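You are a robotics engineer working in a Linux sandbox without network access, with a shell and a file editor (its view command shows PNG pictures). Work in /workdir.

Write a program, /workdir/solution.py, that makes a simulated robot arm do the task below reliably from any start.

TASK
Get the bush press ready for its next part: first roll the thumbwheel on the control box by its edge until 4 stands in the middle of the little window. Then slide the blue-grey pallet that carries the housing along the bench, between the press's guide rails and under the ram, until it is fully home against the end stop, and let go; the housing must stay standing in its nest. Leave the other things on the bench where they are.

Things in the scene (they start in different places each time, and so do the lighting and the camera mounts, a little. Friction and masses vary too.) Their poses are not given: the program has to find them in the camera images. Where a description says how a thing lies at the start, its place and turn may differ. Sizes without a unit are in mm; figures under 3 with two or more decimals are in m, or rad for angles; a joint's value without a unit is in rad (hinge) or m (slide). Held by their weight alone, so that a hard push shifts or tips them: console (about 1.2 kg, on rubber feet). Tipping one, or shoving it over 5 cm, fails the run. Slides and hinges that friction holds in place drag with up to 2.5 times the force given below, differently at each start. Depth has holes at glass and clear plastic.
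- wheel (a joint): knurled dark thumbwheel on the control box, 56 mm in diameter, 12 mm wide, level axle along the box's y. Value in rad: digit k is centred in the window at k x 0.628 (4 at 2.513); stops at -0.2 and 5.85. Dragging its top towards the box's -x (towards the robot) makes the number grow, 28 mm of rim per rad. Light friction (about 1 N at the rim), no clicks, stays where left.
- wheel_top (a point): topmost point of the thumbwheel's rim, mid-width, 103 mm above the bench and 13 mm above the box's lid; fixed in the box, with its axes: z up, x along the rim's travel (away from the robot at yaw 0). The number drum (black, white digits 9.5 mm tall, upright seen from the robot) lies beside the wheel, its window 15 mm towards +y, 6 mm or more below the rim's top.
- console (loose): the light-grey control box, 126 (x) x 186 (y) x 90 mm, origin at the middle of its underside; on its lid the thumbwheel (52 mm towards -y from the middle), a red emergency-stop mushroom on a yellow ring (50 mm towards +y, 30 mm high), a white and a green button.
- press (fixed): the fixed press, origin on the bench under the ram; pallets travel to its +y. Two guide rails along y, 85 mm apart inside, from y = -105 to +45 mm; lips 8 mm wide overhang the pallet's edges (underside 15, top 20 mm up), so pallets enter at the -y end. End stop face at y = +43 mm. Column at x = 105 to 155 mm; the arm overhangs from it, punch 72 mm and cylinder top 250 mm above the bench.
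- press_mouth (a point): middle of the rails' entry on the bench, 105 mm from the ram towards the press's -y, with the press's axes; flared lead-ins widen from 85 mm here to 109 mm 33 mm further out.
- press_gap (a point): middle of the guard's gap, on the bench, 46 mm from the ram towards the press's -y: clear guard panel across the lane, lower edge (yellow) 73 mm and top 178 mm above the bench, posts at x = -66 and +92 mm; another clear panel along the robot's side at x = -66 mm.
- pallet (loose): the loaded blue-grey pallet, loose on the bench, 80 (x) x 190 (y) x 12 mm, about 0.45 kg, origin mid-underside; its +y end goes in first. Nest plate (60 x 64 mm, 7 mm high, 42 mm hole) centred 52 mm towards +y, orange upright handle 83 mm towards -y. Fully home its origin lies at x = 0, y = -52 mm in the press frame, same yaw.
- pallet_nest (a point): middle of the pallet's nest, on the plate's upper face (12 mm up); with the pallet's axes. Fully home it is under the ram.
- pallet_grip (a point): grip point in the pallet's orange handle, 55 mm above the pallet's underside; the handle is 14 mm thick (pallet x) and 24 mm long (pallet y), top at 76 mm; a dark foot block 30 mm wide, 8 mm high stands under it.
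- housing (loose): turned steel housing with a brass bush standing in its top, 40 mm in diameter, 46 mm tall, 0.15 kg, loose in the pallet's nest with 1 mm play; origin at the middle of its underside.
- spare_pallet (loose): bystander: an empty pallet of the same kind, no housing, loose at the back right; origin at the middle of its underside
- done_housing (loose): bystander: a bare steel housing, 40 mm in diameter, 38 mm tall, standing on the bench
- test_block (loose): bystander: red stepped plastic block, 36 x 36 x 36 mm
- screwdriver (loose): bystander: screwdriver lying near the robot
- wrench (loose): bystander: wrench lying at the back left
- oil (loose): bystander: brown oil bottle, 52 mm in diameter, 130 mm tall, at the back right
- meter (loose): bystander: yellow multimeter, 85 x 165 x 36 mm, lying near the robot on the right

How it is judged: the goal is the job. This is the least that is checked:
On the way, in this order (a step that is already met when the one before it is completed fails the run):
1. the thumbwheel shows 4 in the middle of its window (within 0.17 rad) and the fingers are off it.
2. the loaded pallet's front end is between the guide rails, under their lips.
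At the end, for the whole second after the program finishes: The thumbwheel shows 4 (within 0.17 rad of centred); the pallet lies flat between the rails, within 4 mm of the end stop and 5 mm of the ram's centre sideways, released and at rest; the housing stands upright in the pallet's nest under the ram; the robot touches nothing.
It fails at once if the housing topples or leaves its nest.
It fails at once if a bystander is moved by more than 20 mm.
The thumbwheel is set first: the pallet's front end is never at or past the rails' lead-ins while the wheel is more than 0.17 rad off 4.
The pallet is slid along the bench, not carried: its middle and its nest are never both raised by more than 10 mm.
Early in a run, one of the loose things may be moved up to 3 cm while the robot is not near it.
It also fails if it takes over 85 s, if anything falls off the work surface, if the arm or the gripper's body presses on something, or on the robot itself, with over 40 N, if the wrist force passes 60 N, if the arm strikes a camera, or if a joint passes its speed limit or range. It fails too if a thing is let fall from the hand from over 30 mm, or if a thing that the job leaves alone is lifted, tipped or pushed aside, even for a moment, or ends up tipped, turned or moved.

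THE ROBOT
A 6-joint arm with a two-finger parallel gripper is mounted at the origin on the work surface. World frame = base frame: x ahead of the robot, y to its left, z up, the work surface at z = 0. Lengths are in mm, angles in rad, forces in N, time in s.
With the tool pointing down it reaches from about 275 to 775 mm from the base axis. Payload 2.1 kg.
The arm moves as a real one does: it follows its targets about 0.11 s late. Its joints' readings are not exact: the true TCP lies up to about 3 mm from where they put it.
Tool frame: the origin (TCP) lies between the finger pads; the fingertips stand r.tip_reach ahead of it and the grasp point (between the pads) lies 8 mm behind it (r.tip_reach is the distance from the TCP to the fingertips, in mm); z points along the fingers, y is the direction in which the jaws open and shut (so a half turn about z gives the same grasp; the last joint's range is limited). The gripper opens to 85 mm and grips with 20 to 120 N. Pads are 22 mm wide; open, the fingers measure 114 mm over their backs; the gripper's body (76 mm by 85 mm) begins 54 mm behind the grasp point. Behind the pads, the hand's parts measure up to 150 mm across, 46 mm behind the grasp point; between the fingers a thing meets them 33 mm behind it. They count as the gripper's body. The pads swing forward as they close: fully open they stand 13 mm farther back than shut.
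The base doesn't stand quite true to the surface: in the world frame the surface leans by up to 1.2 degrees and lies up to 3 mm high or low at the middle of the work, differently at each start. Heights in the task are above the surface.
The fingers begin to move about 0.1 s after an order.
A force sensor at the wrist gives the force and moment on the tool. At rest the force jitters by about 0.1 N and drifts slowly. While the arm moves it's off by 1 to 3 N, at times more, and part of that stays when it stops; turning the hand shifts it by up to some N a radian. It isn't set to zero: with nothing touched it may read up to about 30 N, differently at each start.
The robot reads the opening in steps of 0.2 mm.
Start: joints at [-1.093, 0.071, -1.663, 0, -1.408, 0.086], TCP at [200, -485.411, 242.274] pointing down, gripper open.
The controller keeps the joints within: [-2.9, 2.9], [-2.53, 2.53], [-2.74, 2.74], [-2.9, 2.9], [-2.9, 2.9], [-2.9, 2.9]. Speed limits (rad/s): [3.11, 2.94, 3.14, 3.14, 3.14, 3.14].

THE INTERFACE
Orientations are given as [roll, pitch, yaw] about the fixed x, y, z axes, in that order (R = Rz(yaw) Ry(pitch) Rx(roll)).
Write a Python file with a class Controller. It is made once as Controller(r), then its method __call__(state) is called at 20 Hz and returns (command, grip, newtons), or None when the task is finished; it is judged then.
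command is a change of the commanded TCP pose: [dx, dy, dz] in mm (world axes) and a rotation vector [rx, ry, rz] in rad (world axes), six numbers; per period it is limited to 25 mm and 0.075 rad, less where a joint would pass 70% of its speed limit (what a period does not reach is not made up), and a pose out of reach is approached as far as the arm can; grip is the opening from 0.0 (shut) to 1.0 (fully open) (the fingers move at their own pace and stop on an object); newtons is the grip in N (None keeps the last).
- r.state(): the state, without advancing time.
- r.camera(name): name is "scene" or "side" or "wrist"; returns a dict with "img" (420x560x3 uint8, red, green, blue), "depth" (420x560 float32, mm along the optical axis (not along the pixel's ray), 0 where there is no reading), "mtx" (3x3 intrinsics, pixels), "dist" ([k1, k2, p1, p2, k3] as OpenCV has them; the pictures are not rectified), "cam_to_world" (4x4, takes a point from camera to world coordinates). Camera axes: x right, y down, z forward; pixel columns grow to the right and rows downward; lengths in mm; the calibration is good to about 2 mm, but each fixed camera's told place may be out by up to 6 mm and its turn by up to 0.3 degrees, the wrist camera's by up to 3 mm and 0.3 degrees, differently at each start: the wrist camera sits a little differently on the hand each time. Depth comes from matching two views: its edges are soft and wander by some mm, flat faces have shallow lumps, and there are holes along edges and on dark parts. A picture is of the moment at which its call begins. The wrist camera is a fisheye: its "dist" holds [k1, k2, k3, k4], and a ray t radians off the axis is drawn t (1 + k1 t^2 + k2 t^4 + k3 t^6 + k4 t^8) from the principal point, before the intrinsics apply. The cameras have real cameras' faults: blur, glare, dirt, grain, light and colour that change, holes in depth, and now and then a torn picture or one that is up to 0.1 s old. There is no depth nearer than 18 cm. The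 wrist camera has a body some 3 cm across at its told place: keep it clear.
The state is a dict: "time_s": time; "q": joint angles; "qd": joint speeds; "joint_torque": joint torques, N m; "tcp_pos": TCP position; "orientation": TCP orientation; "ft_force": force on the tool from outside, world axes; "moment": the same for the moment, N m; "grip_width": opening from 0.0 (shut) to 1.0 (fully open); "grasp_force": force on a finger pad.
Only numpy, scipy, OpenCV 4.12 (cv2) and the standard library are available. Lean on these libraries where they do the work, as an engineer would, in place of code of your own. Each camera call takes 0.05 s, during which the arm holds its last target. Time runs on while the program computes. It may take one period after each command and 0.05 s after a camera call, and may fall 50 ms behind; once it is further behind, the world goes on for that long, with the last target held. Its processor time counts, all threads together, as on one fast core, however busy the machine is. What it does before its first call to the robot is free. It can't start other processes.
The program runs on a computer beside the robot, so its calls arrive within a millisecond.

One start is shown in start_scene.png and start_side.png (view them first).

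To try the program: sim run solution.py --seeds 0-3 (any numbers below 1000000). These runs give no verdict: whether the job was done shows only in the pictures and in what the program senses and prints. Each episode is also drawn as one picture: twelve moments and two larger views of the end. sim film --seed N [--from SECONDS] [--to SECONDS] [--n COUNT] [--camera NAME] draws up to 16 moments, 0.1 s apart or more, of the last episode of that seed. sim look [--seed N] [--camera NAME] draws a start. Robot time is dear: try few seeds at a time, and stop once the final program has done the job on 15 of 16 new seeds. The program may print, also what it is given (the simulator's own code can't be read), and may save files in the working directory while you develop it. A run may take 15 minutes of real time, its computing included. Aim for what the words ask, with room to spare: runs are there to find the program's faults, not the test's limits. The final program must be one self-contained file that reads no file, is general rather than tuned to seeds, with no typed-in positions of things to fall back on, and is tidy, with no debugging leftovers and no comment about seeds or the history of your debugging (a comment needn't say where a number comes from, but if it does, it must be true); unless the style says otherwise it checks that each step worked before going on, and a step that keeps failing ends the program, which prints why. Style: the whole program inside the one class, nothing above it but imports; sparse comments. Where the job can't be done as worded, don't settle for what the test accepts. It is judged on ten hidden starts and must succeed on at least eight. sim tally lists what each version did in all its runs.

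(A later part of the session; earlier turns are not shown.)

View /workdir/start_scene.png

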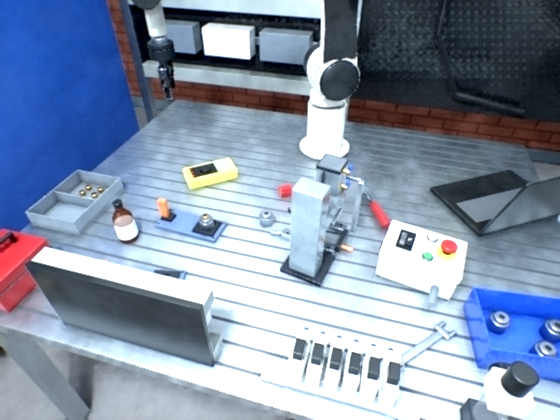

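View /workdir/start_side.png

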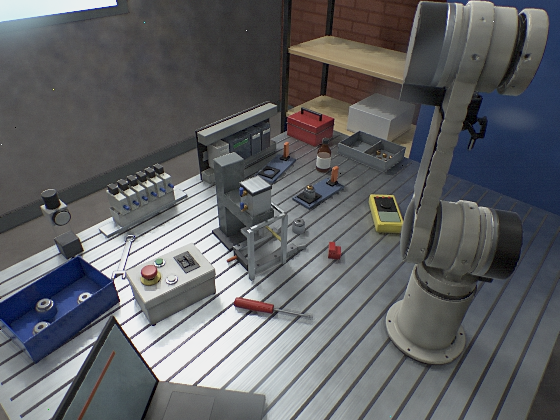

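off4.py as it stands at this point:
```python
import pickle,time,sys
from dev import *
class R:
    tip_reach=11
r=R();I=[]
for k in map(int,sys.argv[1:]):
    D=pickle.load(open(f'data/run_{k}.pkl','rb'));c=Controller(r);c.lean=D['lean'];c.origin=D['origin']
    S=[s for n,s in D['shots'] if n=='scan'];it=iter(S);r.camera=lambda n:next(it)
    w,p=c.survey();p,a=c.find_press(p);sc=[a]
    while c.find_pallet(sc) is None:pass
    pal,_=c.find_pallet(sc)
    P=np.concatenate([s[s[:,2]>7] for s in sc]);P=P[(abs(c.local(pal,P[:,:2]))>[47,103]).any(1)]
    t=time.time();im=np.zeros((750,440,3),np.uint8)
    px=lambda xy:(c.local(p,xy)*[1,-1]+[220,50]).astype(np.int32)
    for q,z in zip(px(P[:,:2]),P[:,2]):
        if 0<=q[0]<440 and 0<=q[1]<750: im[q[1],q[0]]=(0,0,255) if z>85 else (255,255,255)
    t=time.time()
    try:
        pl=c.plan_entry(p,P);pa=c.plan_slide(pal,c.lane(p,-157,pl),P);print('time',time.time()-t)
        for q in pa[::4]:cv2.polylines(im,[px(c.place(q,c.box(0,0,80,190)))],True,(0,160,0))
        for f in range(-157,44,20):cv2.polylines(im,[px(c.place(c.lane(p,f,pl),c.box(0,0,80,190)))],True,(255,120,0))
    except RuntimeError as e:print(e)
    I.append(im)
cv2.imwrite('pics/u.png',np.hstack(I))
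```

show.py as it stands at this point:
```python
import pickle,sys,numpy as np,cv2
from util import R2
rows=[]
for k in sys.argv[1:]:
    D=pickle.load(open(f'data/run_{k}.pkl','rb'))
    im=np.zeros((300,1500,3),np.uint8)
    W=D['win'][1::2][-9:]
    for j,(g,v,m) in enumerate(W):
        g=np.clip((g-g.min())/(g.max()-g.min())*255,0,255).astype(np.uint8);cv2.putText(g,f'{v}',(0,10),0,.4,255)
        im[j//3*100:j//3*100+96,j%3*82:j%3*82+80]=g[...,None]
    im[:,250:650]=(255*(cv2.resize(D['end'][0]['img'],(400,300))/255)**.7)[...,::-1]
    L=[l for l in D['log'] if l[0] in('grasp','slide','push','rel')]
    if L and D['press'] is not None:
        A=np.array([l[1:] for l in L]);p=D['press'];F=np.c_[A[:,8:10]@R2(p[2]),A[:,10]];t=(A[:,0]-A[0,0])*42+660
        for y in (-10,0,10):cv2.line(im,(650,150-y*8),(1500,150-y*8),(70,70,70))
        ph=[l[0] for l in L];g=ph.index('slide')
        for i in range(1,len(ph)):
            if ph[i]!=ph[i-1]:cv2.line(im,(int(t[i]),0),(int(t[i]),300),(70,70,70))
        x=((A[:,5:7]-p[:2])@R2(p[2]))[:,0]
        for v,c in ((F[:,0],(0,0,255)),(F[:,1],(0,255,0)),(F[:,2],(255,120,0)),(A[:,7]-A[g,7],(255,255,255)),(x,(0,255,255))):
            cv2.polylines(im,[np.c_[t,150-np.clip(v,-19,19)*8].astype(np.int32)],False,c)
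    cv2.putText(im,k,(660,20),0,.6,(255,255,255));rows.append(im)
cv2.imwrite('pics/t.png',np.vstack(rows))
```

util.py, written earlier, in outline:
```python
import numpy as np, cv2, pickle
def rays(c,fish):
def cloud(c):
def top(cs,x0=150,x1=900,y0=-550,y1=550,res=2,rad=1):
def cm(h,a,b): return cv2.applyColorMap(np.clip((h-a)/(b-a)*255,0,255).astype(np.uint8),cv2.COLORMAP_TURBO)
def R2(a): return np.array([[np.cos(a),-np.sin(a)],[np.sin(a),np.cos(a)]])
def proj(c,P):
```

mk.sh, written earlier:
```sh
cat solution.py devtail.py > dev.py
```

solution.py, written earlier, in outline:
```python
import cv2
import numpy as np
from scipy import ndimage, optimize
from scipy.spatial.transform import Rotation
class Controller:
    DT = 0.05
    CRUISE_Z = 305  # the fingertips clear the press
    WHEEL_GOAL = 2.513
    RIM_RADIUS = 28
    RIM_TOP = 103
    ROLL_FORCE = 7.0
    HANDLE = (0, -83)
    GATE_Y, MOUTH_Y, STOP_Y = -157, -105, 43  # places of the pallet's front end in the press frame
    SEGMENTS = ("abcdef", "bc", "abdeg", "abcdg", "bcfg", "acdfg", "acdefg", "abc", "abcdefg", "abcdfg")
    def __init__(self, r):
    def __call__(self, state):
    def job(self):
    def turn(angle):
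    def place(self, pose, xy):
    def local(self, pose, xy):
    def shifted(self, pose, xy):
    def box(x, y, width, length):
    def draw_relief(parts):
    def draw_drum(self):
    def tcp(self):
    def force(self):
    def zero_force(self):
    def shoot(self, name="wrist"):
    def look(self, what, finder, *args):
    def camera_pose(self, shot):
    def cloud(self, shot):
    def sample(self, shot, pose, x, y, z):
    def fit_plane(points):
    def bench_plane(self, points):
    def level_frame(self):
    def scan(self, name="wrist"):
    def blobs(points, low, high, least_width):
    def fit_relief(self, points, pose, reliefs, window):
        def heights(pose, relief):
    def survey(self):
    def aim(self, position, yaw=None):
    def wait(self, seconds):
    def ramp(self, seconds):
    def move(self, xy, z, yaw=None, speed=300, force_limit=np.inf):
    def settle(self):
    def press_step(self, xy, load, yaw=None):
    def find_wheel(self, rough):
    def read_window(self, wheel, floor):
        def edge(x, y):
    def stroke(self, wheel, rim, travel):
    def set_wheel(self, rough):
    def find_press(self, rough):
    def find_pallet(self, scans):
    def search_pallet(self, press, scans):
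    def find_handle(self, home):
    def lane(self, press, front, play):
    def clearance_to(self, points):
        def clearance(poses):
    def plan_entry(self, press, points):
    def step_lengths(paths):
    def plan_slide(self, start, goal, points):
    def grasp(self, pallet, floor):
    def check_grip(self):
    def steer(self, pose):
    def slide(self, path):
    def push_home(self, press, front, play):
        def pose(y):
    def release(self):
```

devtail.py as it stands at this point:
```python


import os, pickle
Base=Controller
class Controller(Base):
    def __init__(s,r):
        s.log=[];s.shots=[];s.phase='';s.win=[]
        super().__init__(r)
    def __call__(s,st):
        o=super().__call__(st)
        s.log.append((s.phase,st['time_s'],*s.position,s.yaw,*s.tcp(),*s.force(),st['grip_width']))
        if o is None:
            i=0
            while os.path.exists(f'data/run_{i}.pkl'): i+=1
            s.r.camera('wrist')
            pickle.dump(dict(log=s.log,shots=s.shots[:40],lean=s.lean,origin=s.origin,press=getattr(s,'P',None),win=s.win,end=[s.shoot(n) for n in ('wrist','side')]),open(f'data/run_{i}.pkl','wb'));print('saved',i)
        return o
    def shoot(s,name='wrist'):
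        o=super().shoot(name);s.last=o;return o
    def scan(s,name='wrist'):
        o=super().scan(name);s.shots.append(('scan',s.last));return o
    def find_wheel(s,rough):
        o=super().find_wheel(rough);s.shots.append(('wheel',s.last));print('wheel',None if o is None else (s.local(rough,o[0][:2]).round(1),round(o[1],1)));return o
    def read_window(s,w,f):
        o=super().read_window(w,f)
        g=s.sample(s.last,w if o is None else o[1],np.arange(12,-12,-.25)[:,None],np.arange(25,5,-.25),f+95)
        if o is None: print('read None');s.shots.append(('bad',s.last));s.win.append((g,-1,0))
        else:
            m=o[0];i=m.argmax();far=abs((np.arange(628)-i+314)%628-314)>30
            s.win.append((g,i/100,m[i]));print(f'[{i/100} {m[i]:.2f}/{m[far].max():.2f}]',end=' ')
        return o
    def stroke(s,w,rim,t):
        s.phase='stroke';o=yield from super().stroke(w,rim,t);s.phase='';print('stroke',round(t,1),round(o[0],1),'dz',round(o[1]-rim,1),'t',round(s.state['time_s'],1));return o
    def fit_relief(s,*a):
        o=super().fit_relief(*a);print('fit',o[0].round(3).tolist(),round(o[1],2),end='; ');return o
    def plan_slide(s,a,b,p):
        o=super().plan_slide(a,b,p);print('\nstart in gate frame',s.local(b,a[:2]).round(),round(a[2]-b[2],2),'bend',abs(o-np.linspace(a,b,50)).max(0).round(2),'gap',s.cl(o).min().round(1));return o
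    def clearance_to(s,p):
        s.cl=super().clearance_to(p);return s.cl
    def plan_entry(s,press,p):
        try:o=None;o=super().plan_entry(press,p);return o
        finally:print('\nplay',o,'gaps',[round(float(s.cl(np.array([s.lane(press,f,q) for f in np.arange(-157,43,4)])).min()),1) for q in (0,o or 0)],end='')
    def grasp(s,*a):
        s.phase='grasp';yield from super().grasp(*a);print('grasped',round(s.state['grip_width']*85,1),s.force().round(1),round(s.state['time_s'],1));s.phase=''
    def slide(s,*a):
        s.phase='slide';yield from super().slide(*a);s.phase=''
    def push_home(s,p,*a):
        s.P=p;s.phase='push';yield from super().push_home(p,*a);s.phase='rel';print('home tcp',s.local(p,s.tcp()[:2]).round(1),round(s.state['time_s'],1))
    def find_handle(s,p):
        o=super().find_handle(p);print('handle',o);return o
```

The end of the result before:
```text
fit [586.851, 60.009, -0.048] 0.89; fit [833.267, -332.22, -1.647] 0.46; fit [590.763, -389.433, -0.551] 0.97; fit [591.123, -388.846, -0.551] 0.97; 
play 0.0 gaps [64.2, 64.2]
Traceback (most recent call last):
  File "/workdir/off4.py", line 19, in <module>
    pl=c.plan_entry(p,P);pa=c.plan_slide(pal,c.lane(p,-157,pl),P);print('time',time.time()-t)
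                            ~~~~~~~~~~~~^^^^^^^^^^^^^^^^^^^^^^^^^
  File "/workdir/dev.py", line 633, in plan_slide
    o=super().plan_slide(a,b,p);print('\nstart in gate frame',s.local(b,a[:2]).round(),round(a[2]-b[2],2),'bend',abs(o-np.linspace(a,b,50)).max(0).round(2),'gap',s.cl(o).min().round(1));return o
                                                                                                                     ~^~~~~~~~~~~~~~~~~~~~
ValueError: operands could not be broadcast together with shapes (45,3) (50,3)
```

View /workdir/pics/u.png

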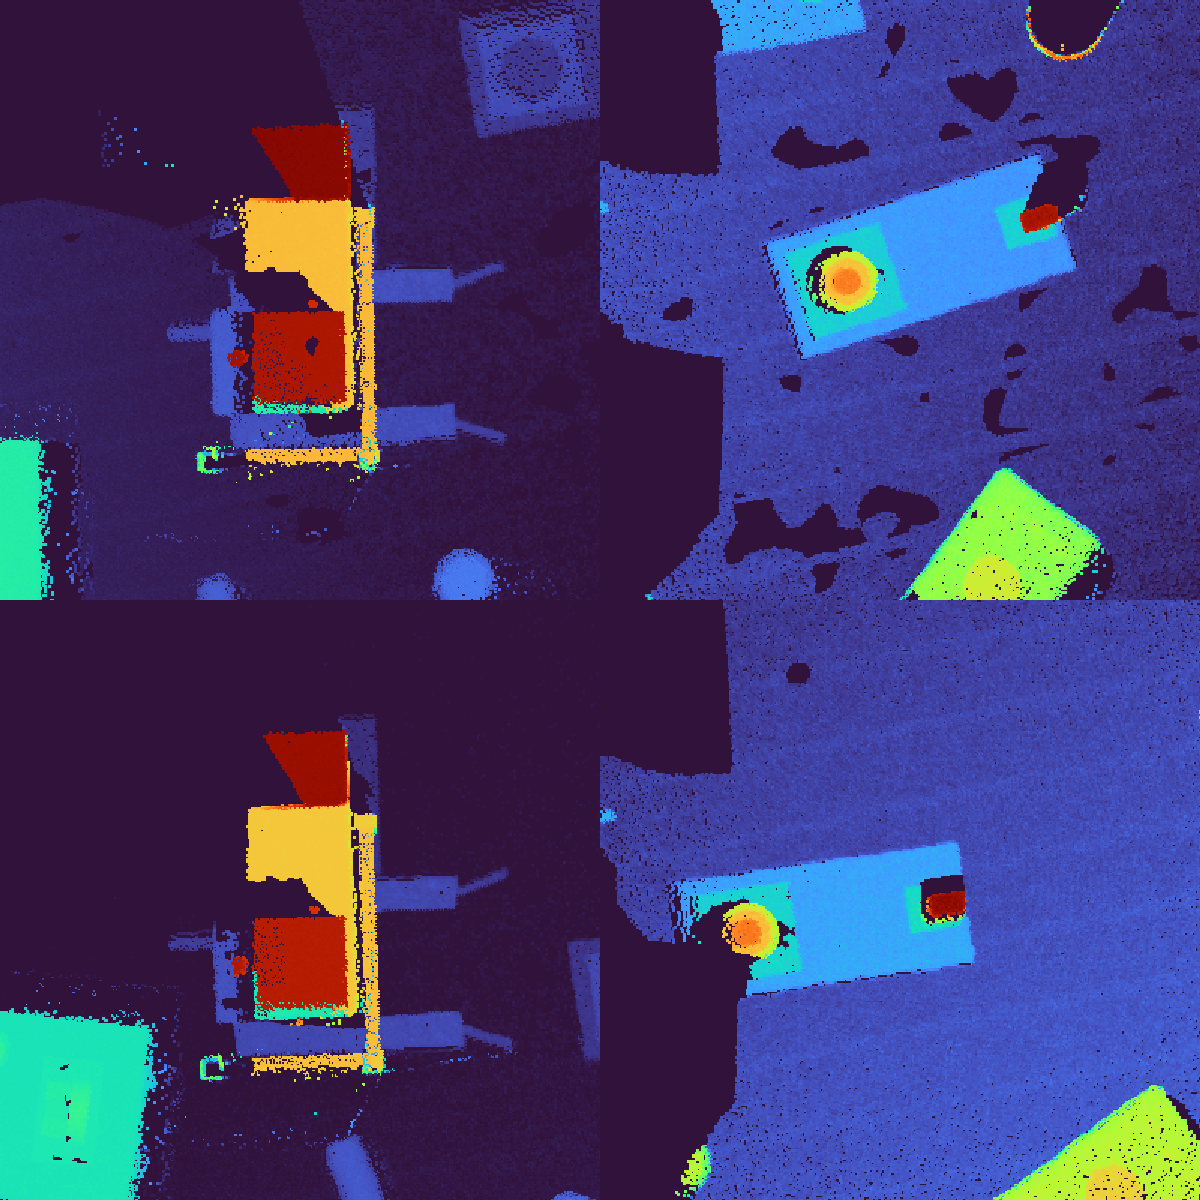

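```bash
cd /workdir; sed -i 's/linspace(a,b,50)/linspace(a,b,len(o))/' devtail.py; sh mk.sh; OMP_NUM_THREADS=1 python3 off4.py 0 1 2 4
```

View /workdir/pics/u.png

```text
fit [586.851, 60.009, -0.048] 0.89; fit [833.267, -332.22, -1.647] 0.46; fit [590.763, -389.433, -0.551] 0.97; fit [591.123, -388.846, -0.551] 0.97; 
play 0.0 gaps [64.2, 64.2]
start in gate frame [  26. -196.] -0.5 bend [ 7.53 17.66  0.11] gap 17.1
time 0.1598515510559082
fit [592.822, 75.546, 0.18] 0.89; fit [791.005, -310.609, -1.537] 0.32; fit [539.708, -335.681, -0.431] 0.97; fit [776.199, -275.946, -0.866] 0.63; fit [541.28, -337.212, -0.431] 0.97; 
play -2.0 gaps [-0.5, 19.7]
start in gate frame [ -95. -158.] -0.49 bend [6.08 6.18 0.04] gap 19.7
time 0.153001070022583
fit [636.295, 131.628, 0.031] 0.9; fit [502.906, -358.357, -0.324] 0.97; fit [503.813, -358.372, -0.324] 0.97; 
play 0.0 gaps [44.7, 44.7]
start in gate frame [-148. -234.] -0.36 bend [0. 0. 0.] gap 21.4
time 0.1773850917816162
fit [490.861, 158.775, 0.113] 0.89; fit [899.357, -322.005, -0.01] 0.35; fit [772.718, -296.143, -0.585] 0.78; fit [741.783, -287.508, -0.094] 0.86; fit [568.882, -355.855, -0.219] 0.97; fit [733.401, -287.271, 0.039] 0.92; fit [569.466, -355.545, -0.219] 0.98; 
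play 5.0 gaps [-0.5, 6.0]
start in gate frame [ -86. -258.] -0.63 bend [38.98 17.94  0.42] gap 12.6
time 0.16677188873291016
```

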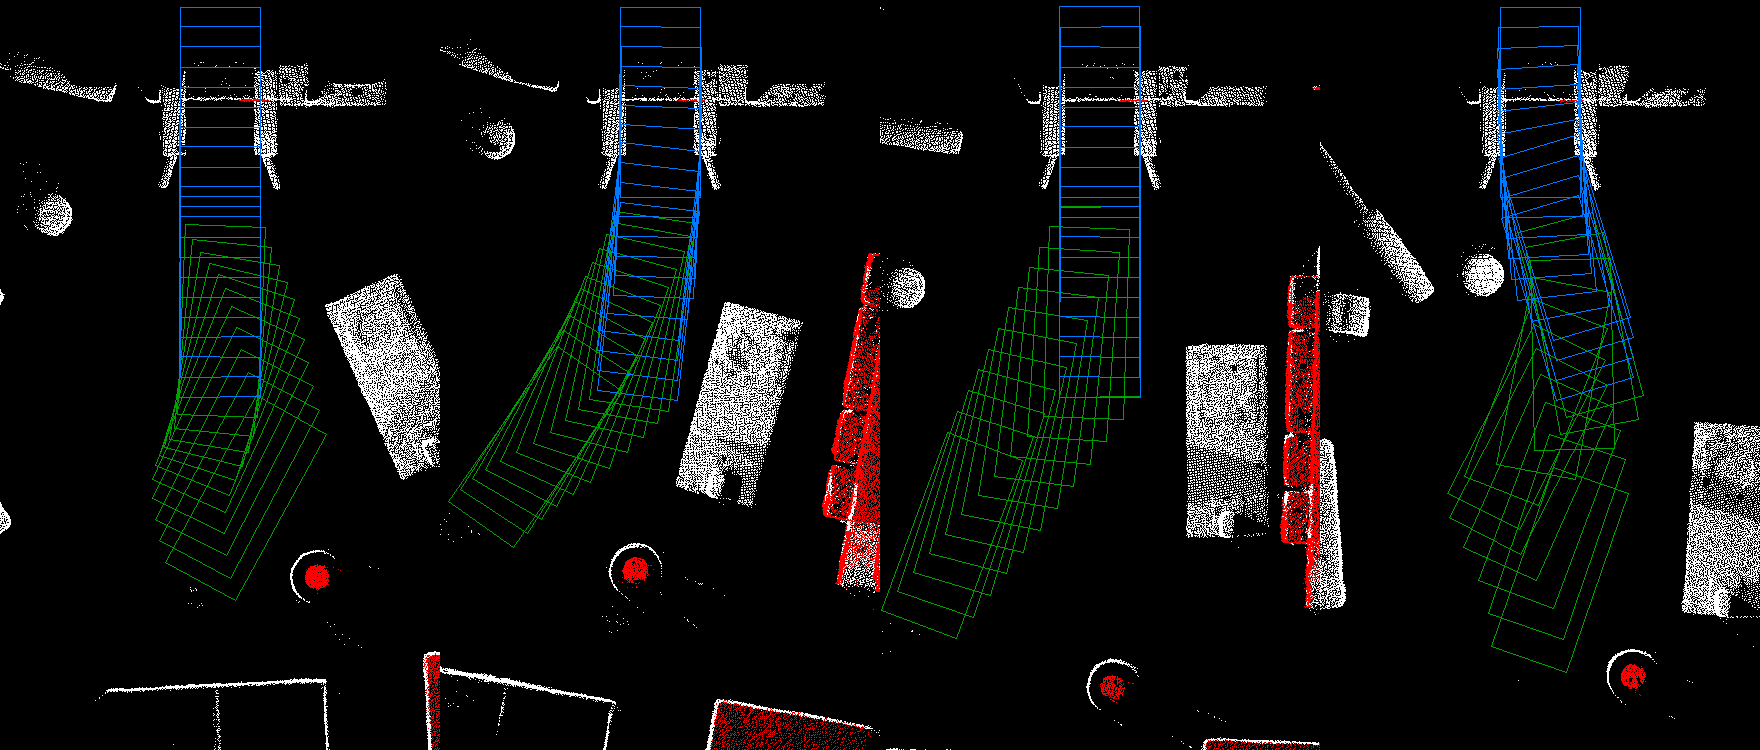

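```bash
cd /workdir; for s in 8 1 7 11 2; do sim run dev.py --seeds $s; done; python3 show.py 5 6 7 8 9
```

View /workdir/pics/t.png

```text
seed 8: ran (57.95 s, 0.15 s of it while the program computed)
  peaks (forces smoothed over 0.04 s; joint_speed as a share of its limit): {'wrist_N': 13.98, 'joint_speed': 0.33}
  printed:
    wheel (array([13.5,  7.8]), np.float64(1.6))
    [0.17 0.88/0.88] [0.17 0.88/0.88] stroke -7.0 -6.2 dz -0.8 t 11.0
    [4.17 0.96/0.96] [0.4 0.96/0.96] stroke -7.0 -6.2 dz 0.0 t 13.7
    [0.61 0.96/0.74] [0.61 0.96/0.73] stroke -18.0 -17.4 dz -0.3 t 17.1
    [1.24 0.96/0.88] [1.24 0.96/0.88] stroke -18.0 -17.3 dz 0.0 t 20.5
    [1.85 0.97/0.95] [1.85 0.96/0.95] stroke -18.0 -17.4 dz -0.0 t 23.9
    [2.46 0.95/0.74] [2.46 0.94/0.74] stroke -2.1 -1.5 dz 0.3 t 26.5
    [2.51 0.96/0.73] [2.52 0.95/0.72] fit [490.861, 158.775, 0.113] 0.89; fit [761.217, -290.208, -0.389] 0.85; fit [568.671, -355.821, -0.22] 0.97; fit [734.297, -287.311, 0.029] 0.92; fit [569.492, -355.426, -0.221] 0.98; 
    play 5.0 gaps [-0.5, 6.0]
    start in gate frame [ -86. -258.] -0.63 bend [43.   19.58  0.37] gap 12.6
    grasped 13.0 [-0.1  0.   1.8] 39.0
    home tcp [  -0.7 -134.6] 54.0
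    handle [ 0.18235593 -1.72437847]
    Done: the wheel shows 4 and the pallet is home.
    saved 5
seed 8 drawn, picture: /workdir/pics/film_23_8.png
1 run
seed 1: ran (46.29 s, 0.19 s of it while the program computed)
  peaks (forces smoothed over 0.04 s; joint_speed as a share of its limit): {'wrist_N': 12.78, 'joint_speed': 0.31}
  printed:
    wheel (array([ 20.5, -12.2]), np.float64(2.6))
    [0.98 0.96/0.78] [0.98 0.96/0.78] stroke -18.0 -18.0 dz -1.0 t 11.8
    [4.74 0.91/0.90] [4.74 0.91/0.89] stroke -18.0 -17.7 dz 0.0 t 15.2
    [2.22 0.88/0.75] [2.22 0.90/0.77] stroke -8.8 -8.3 dz 0.5 t 18.0
    [2.52 0.96/0.72] [2.52 0.96/0.72] fit [592.822, 75.546, 0.18] 0.89; fit [903.702, -237.711, -0.001] 0.0; fit [539.789, -335.917, -0.429] 0.97; fit [774.268, -275.431, -0.82] 0.62; fit [541.225, -337.478, -0.432] 0.98; 
    play -2.0 gaps [-0.5, 18.1]
    start in gate frame [ -96. -158.] -0.49 bend [4.05 8.16 0.02] gap 18.1
    grasped 13.0 [-0.6 -0.1  1.3] 30.4
    home tcp [  -0.4 -134.8] 42.3
    handle [ 2.33713943 -1.38941203]
    Done: the wheel shows 4 and the pallet is home.
    saved 6
seed 1 drawn, picture: /workdir/pics/film_24_1.png
1 run
seed 7: ran (49.6 s, 0.2 s of it while the program computed)
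  peaks (forces smoothed over 0.04 s; joint_speed as a share of its limit): {'wrist_N': 13.71, 'joint_speed': 0.35}
  printed:
    wheel (array([-18.4,  -4.6]), np.float64(0.6))
    [1.37 0.86/0.81] [1.37 0.86/0.81] stroke -7.0 -6.3 dz -0.8 t 11.6
    [4.75 0.94/0.91] [4.75 0.93/0.89] stroke -18.0 -17.9 dz -0.3 t 15.1
    [2.24 0.83/0.81] [2.25 0.87/0.84] stroke -8.0 -7.6 dz 0.3 t 17.9
    [2.49 0.96/0.75] [2.49 0.96/0.75] fit [574.809, 239.666, -0.106] 0.89; fit [826.548, -294.665, -1.342] 0.54; fit [815.835, -281.39, -1.25] 0.41; fit [842.241, -327.352, -1.764] 0.37; fit [827.737, -296.381, -1.383] 0.53; fit [816.863, -284.755, -1.291] 0.41; fit [476.935, -374.333, -0.161] 0.97; fit [476.584, -374.384, -0.16] 0.97; 
    play 0.0 gaps [32.2, 32.2]
    start in gate frame [ -32. -369.] -0.05 bend [0. 0. 0.] gap 21.1
    grasped 13.0 [-0.5 -0.3  1.4] 32.2
    home tcp [  -0.3 -135.1] 45.6
    handle [ 1.12349434 -1.28294707]
    Done: the wheel shows 4 and the pallet is home.
    saved 7
seed 7 drawn, picture: /workdir/pics/film_25_7.png
1 run
seed 11: ran (44.82 s, 0.17 s of it while the program computed)
  peaks (forces smoothed over 0.04 s; joint_speed as a share of its limit): {'wrist_N': 13.54, 'joint_speed': 0.3}
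  printed:
    wheel (array([-13.2,  24. ]), np.float64(-1.0))
    [1.66 0.80/0.79] [1.66 0.80/0.79] stroke -7.0 -6.1 dz 0.6 t 10.3
    [1.88 0.92/0.88] [1.88 0.90/0.86] stroke -7.0 -6.4 dz -0.0 t 13.1
    [2.07 0.91/0.85] [2.07 0.90/0.85] stroke -13.0 -12.3 dz 0.0 t 16.2
    [2.51 0.90/0.68] [2.51 0.91/0.69] fit [532.143, 50.252, -0.192] 0.9; fit [423.4, -200.622, 0.227] 0.96; fit [423.685, -200.772, 0.222] 0.97; fit [422.226, -201.634, 0.226] 0.95; fit [422.134, -201.63, 0.227] 0.97; 
    play -5.0 gaps [2.3, 12.5]
    start in gate frame [-25. -29.] 0.71 bend [33.09 25.77  0.13] gap 16.4
    grasped 13.0 [ 0.4 -0.8  2.5] 28.9
    home tcp [   2.1 -134.8] 40.9
    handle [ 1.22850846 -1.25114818]
    Done: the wheel shows 4 and the pallet is home.
    saved 8
seed 11 drawn, picture: /workdir/pics/film_26_11.png
1 run
seed 2: ran (31.38 s, 0.08 s of it while the program computed)
  peaks (forces smoothed over 0.04 s; joint_speed as a share of its limit): {'wrist_N': 12.5, 'joint_speed': 0.32}
  printed:
    wheel (array([15.8,  8. ]), np.float64(-0.6))
    [0.48 0.96/0.92] [0.48 0.96/0.92] stroke -7.0 -6.5 dz 0.2 t 10.8
    [0.68 0.95/0.72] [0.68 0.95/0.72] stroke -18.0 -17.9 dz -0.2 t 14.2
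    [1.32 0.95/0.89] [1.32 0.95/0.88] stroke -18.0 -17.9 dz -0.0 t 17.7
    [1.95 0.96/0.91] [1.95 0.95/0.91] stroke -16.4 -16.2 dz 0.1 t 21.1
    [2.53 0.96/0.72] [2.53 0.96/0.72] fit [509.169, 102.766, -0.167] 0.9; fit [801.054, -295.178, 0.153] 0.86; fit [471.235, -371.621, -2.486] 0.41; fit [518.518, -345.726, -0.372] 0.97; fit [519.217, -345.724, -0.373] 0.97; 
    play None gaps [-0.5, -0.5]Stopped: something stands in the lane before the rails; the pallet cannot pass without moving it
    saved 9
seed 2 drawn, picture: /workdir/pics/film_27_2.png
1 run
```

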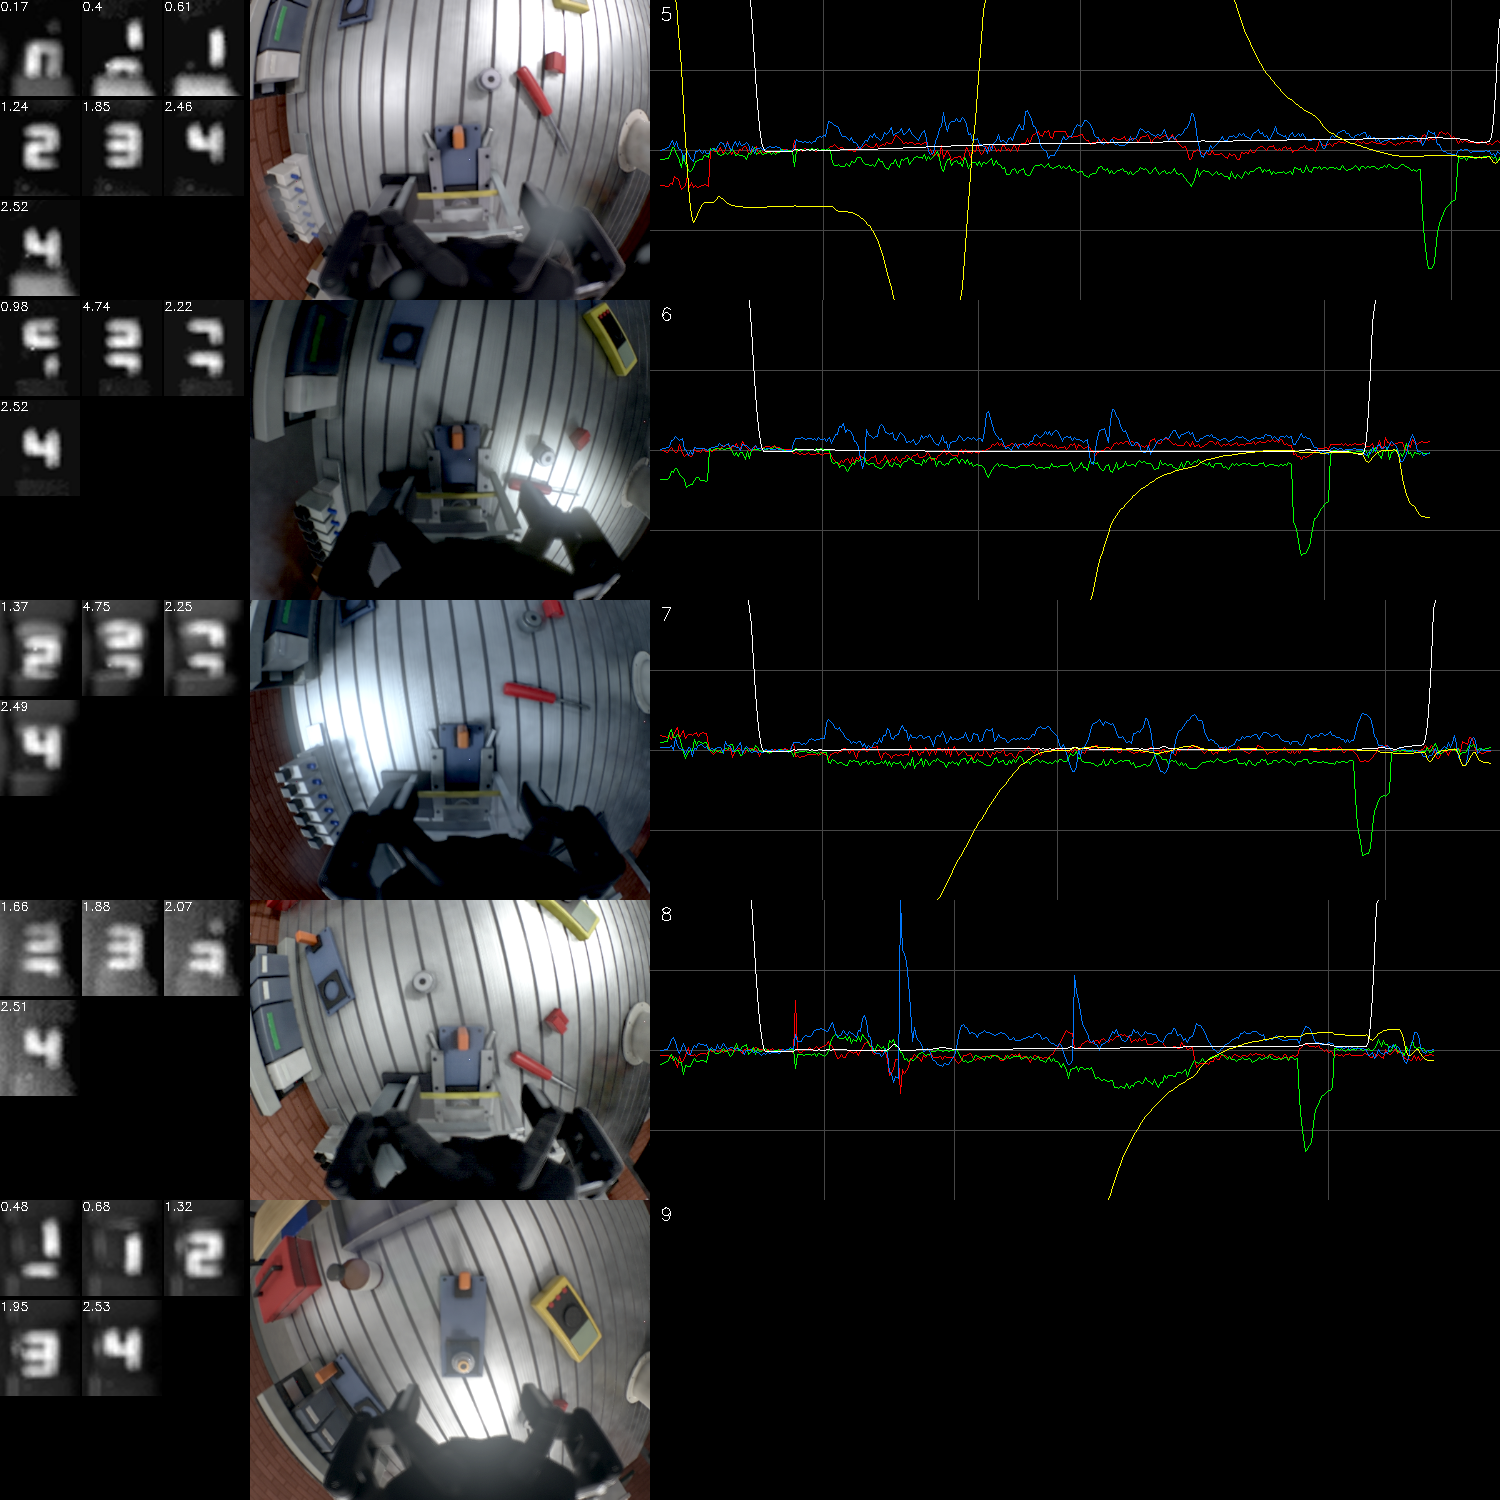

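```bash
cd /workdir; cat > chk.py <<'E'
import pickle,sys
from solution import *
from util import cm
class R:
    tip_reach=11
r=R();I=[]
for k in map(int,sys.argv[1:]):
    D=pickle.load(open(f'data/run_{k}.pkl','rb'));c=Controller(r);c.lean=D['lean'];c.origin=D['origin']
    S=[s for n,s in D['shots'] if n=='scan'];it=iter(S);r.camera=lambda n:next(it)
    w,p=c.survey();p,a=c.find_press(p)
    r.camera=lambda n:S[-1];b,_=c.scan()
    out=[]
    for P in (a,b):
        o=[]
        for B in c.blobs(P,30,42,15):
            m=(np.linalg.norm(P[:,:2]-B[0],axis=1)<30)&(P[:,2]>30)&(P[:,2]<42)
            if B[2]<60 and m.sum()>40:o.append(c.local(p,P[m,:2].mean(0)))
        out.append(np.array(o))
    print(k,[(q.round().tolist(),round(np.linalg.norm(out[1]-q,axis=1).min(),1)) for q in out[0] if len(out[1]) and np.linalg.norm(out[1]-q,axis=1).min()<40] or out[0].round(1).tolist())
    Q=c.local(p,b[:,:2]);m=(np.hypot(*Q.T)<26)&(b[:,2]>22)&(b[:,2]<62);print('   housing pts',m.sum(),np.percentile(b[m,2],(5,50,95)).round() if m.any() else '')
    s=D['end'][1];T=s['cam_to_world'];q=(np.r_[p[:2],40]-T[:3,3])@T[:3,:3];u=(s['mtx']@q/q[2]).astype(int)
    im=np.vstack([cv2.resize(s['img'][u[1]-45:u[1]+45,u[0]-45:u[0]+45],(300,300),interpolation=cv2.INTER_CUBIC),cv2.resize(S[-1]['img'][230:350,245:365],(300,300),interpolation=cv2.INTER_CUBIC),cv2.resize(S[2]['img'][30:330,150:450],(300,300))])
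    I.append((255*(im[...,::-1]/255)**.7).astype(np.uint8))
    if k==8:
        for s in S[3:-1]:
            r.camera=lambda n:s;P,_=c.scan();pp=np.array([423.4,-200.6,.227])
            for nm,BB in(('ha',c.blobs(P,66,84,3)),('ho',c.blobs(P,38,63,9))):print(nm,[(c.local(pp,B[0]).round().tolist(),round(B[1]),round(B[2])) for B in BB if abs(c.local(pp,B[0])).max()<130])
cv2.imwrite('pics/u.png',np.hstack(I))
E
python3 chk.py 5 6 7 8 9
```

View /workdir/pics/u.png

```text
5 [([356.0, -274.0], np.float64(1.1)), ([-56.0, -224.0], np.float64(0.3)), ([-180.0, -264.0], np.float64(0.4))]
   housing pts 7 [23. 24. 27.]
6 [([255.0, -191.0], np.float64(0.5)), ([-160.0, -89.0], np.float64(2.6)), ([-248.0, -127.0], np.float64(0.3))]
   housing pts 7 [23. 24. 29.]
7 [([334.0, -277.0], np.float64(1.2)), ([-122.0, -344.0], np.float64(0.2)), ([-176.0, -387.0], np.float64(0.3))]
   housing pts 6 [23. 24. 26.]
8 [([356.0, -50.0], np.float64(1.1)), ([406.0, -359.0], np.float64(0.7)), ([63.0, -227.0], np.float64(0.2)), ([-178.0, -157.0], np.float64(0.8))]
   housing pts 7 [24. 26. 29.]
ha [([0.0, -84.0], 15, 25)]
ho [([127.0, -15.0], 23, 23), ([-5.0, 39.0], 16, 34)]
ha [([-1.0, -84.0], 15, 27)]
ho [([126.0, -14.0], 23, 28), ([0.0, 49.0], 38, 38)]
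9 [[390.3, -110.1], [-24.0, -212.3], [-100.2, -214.2]]
   housing pts 0
```

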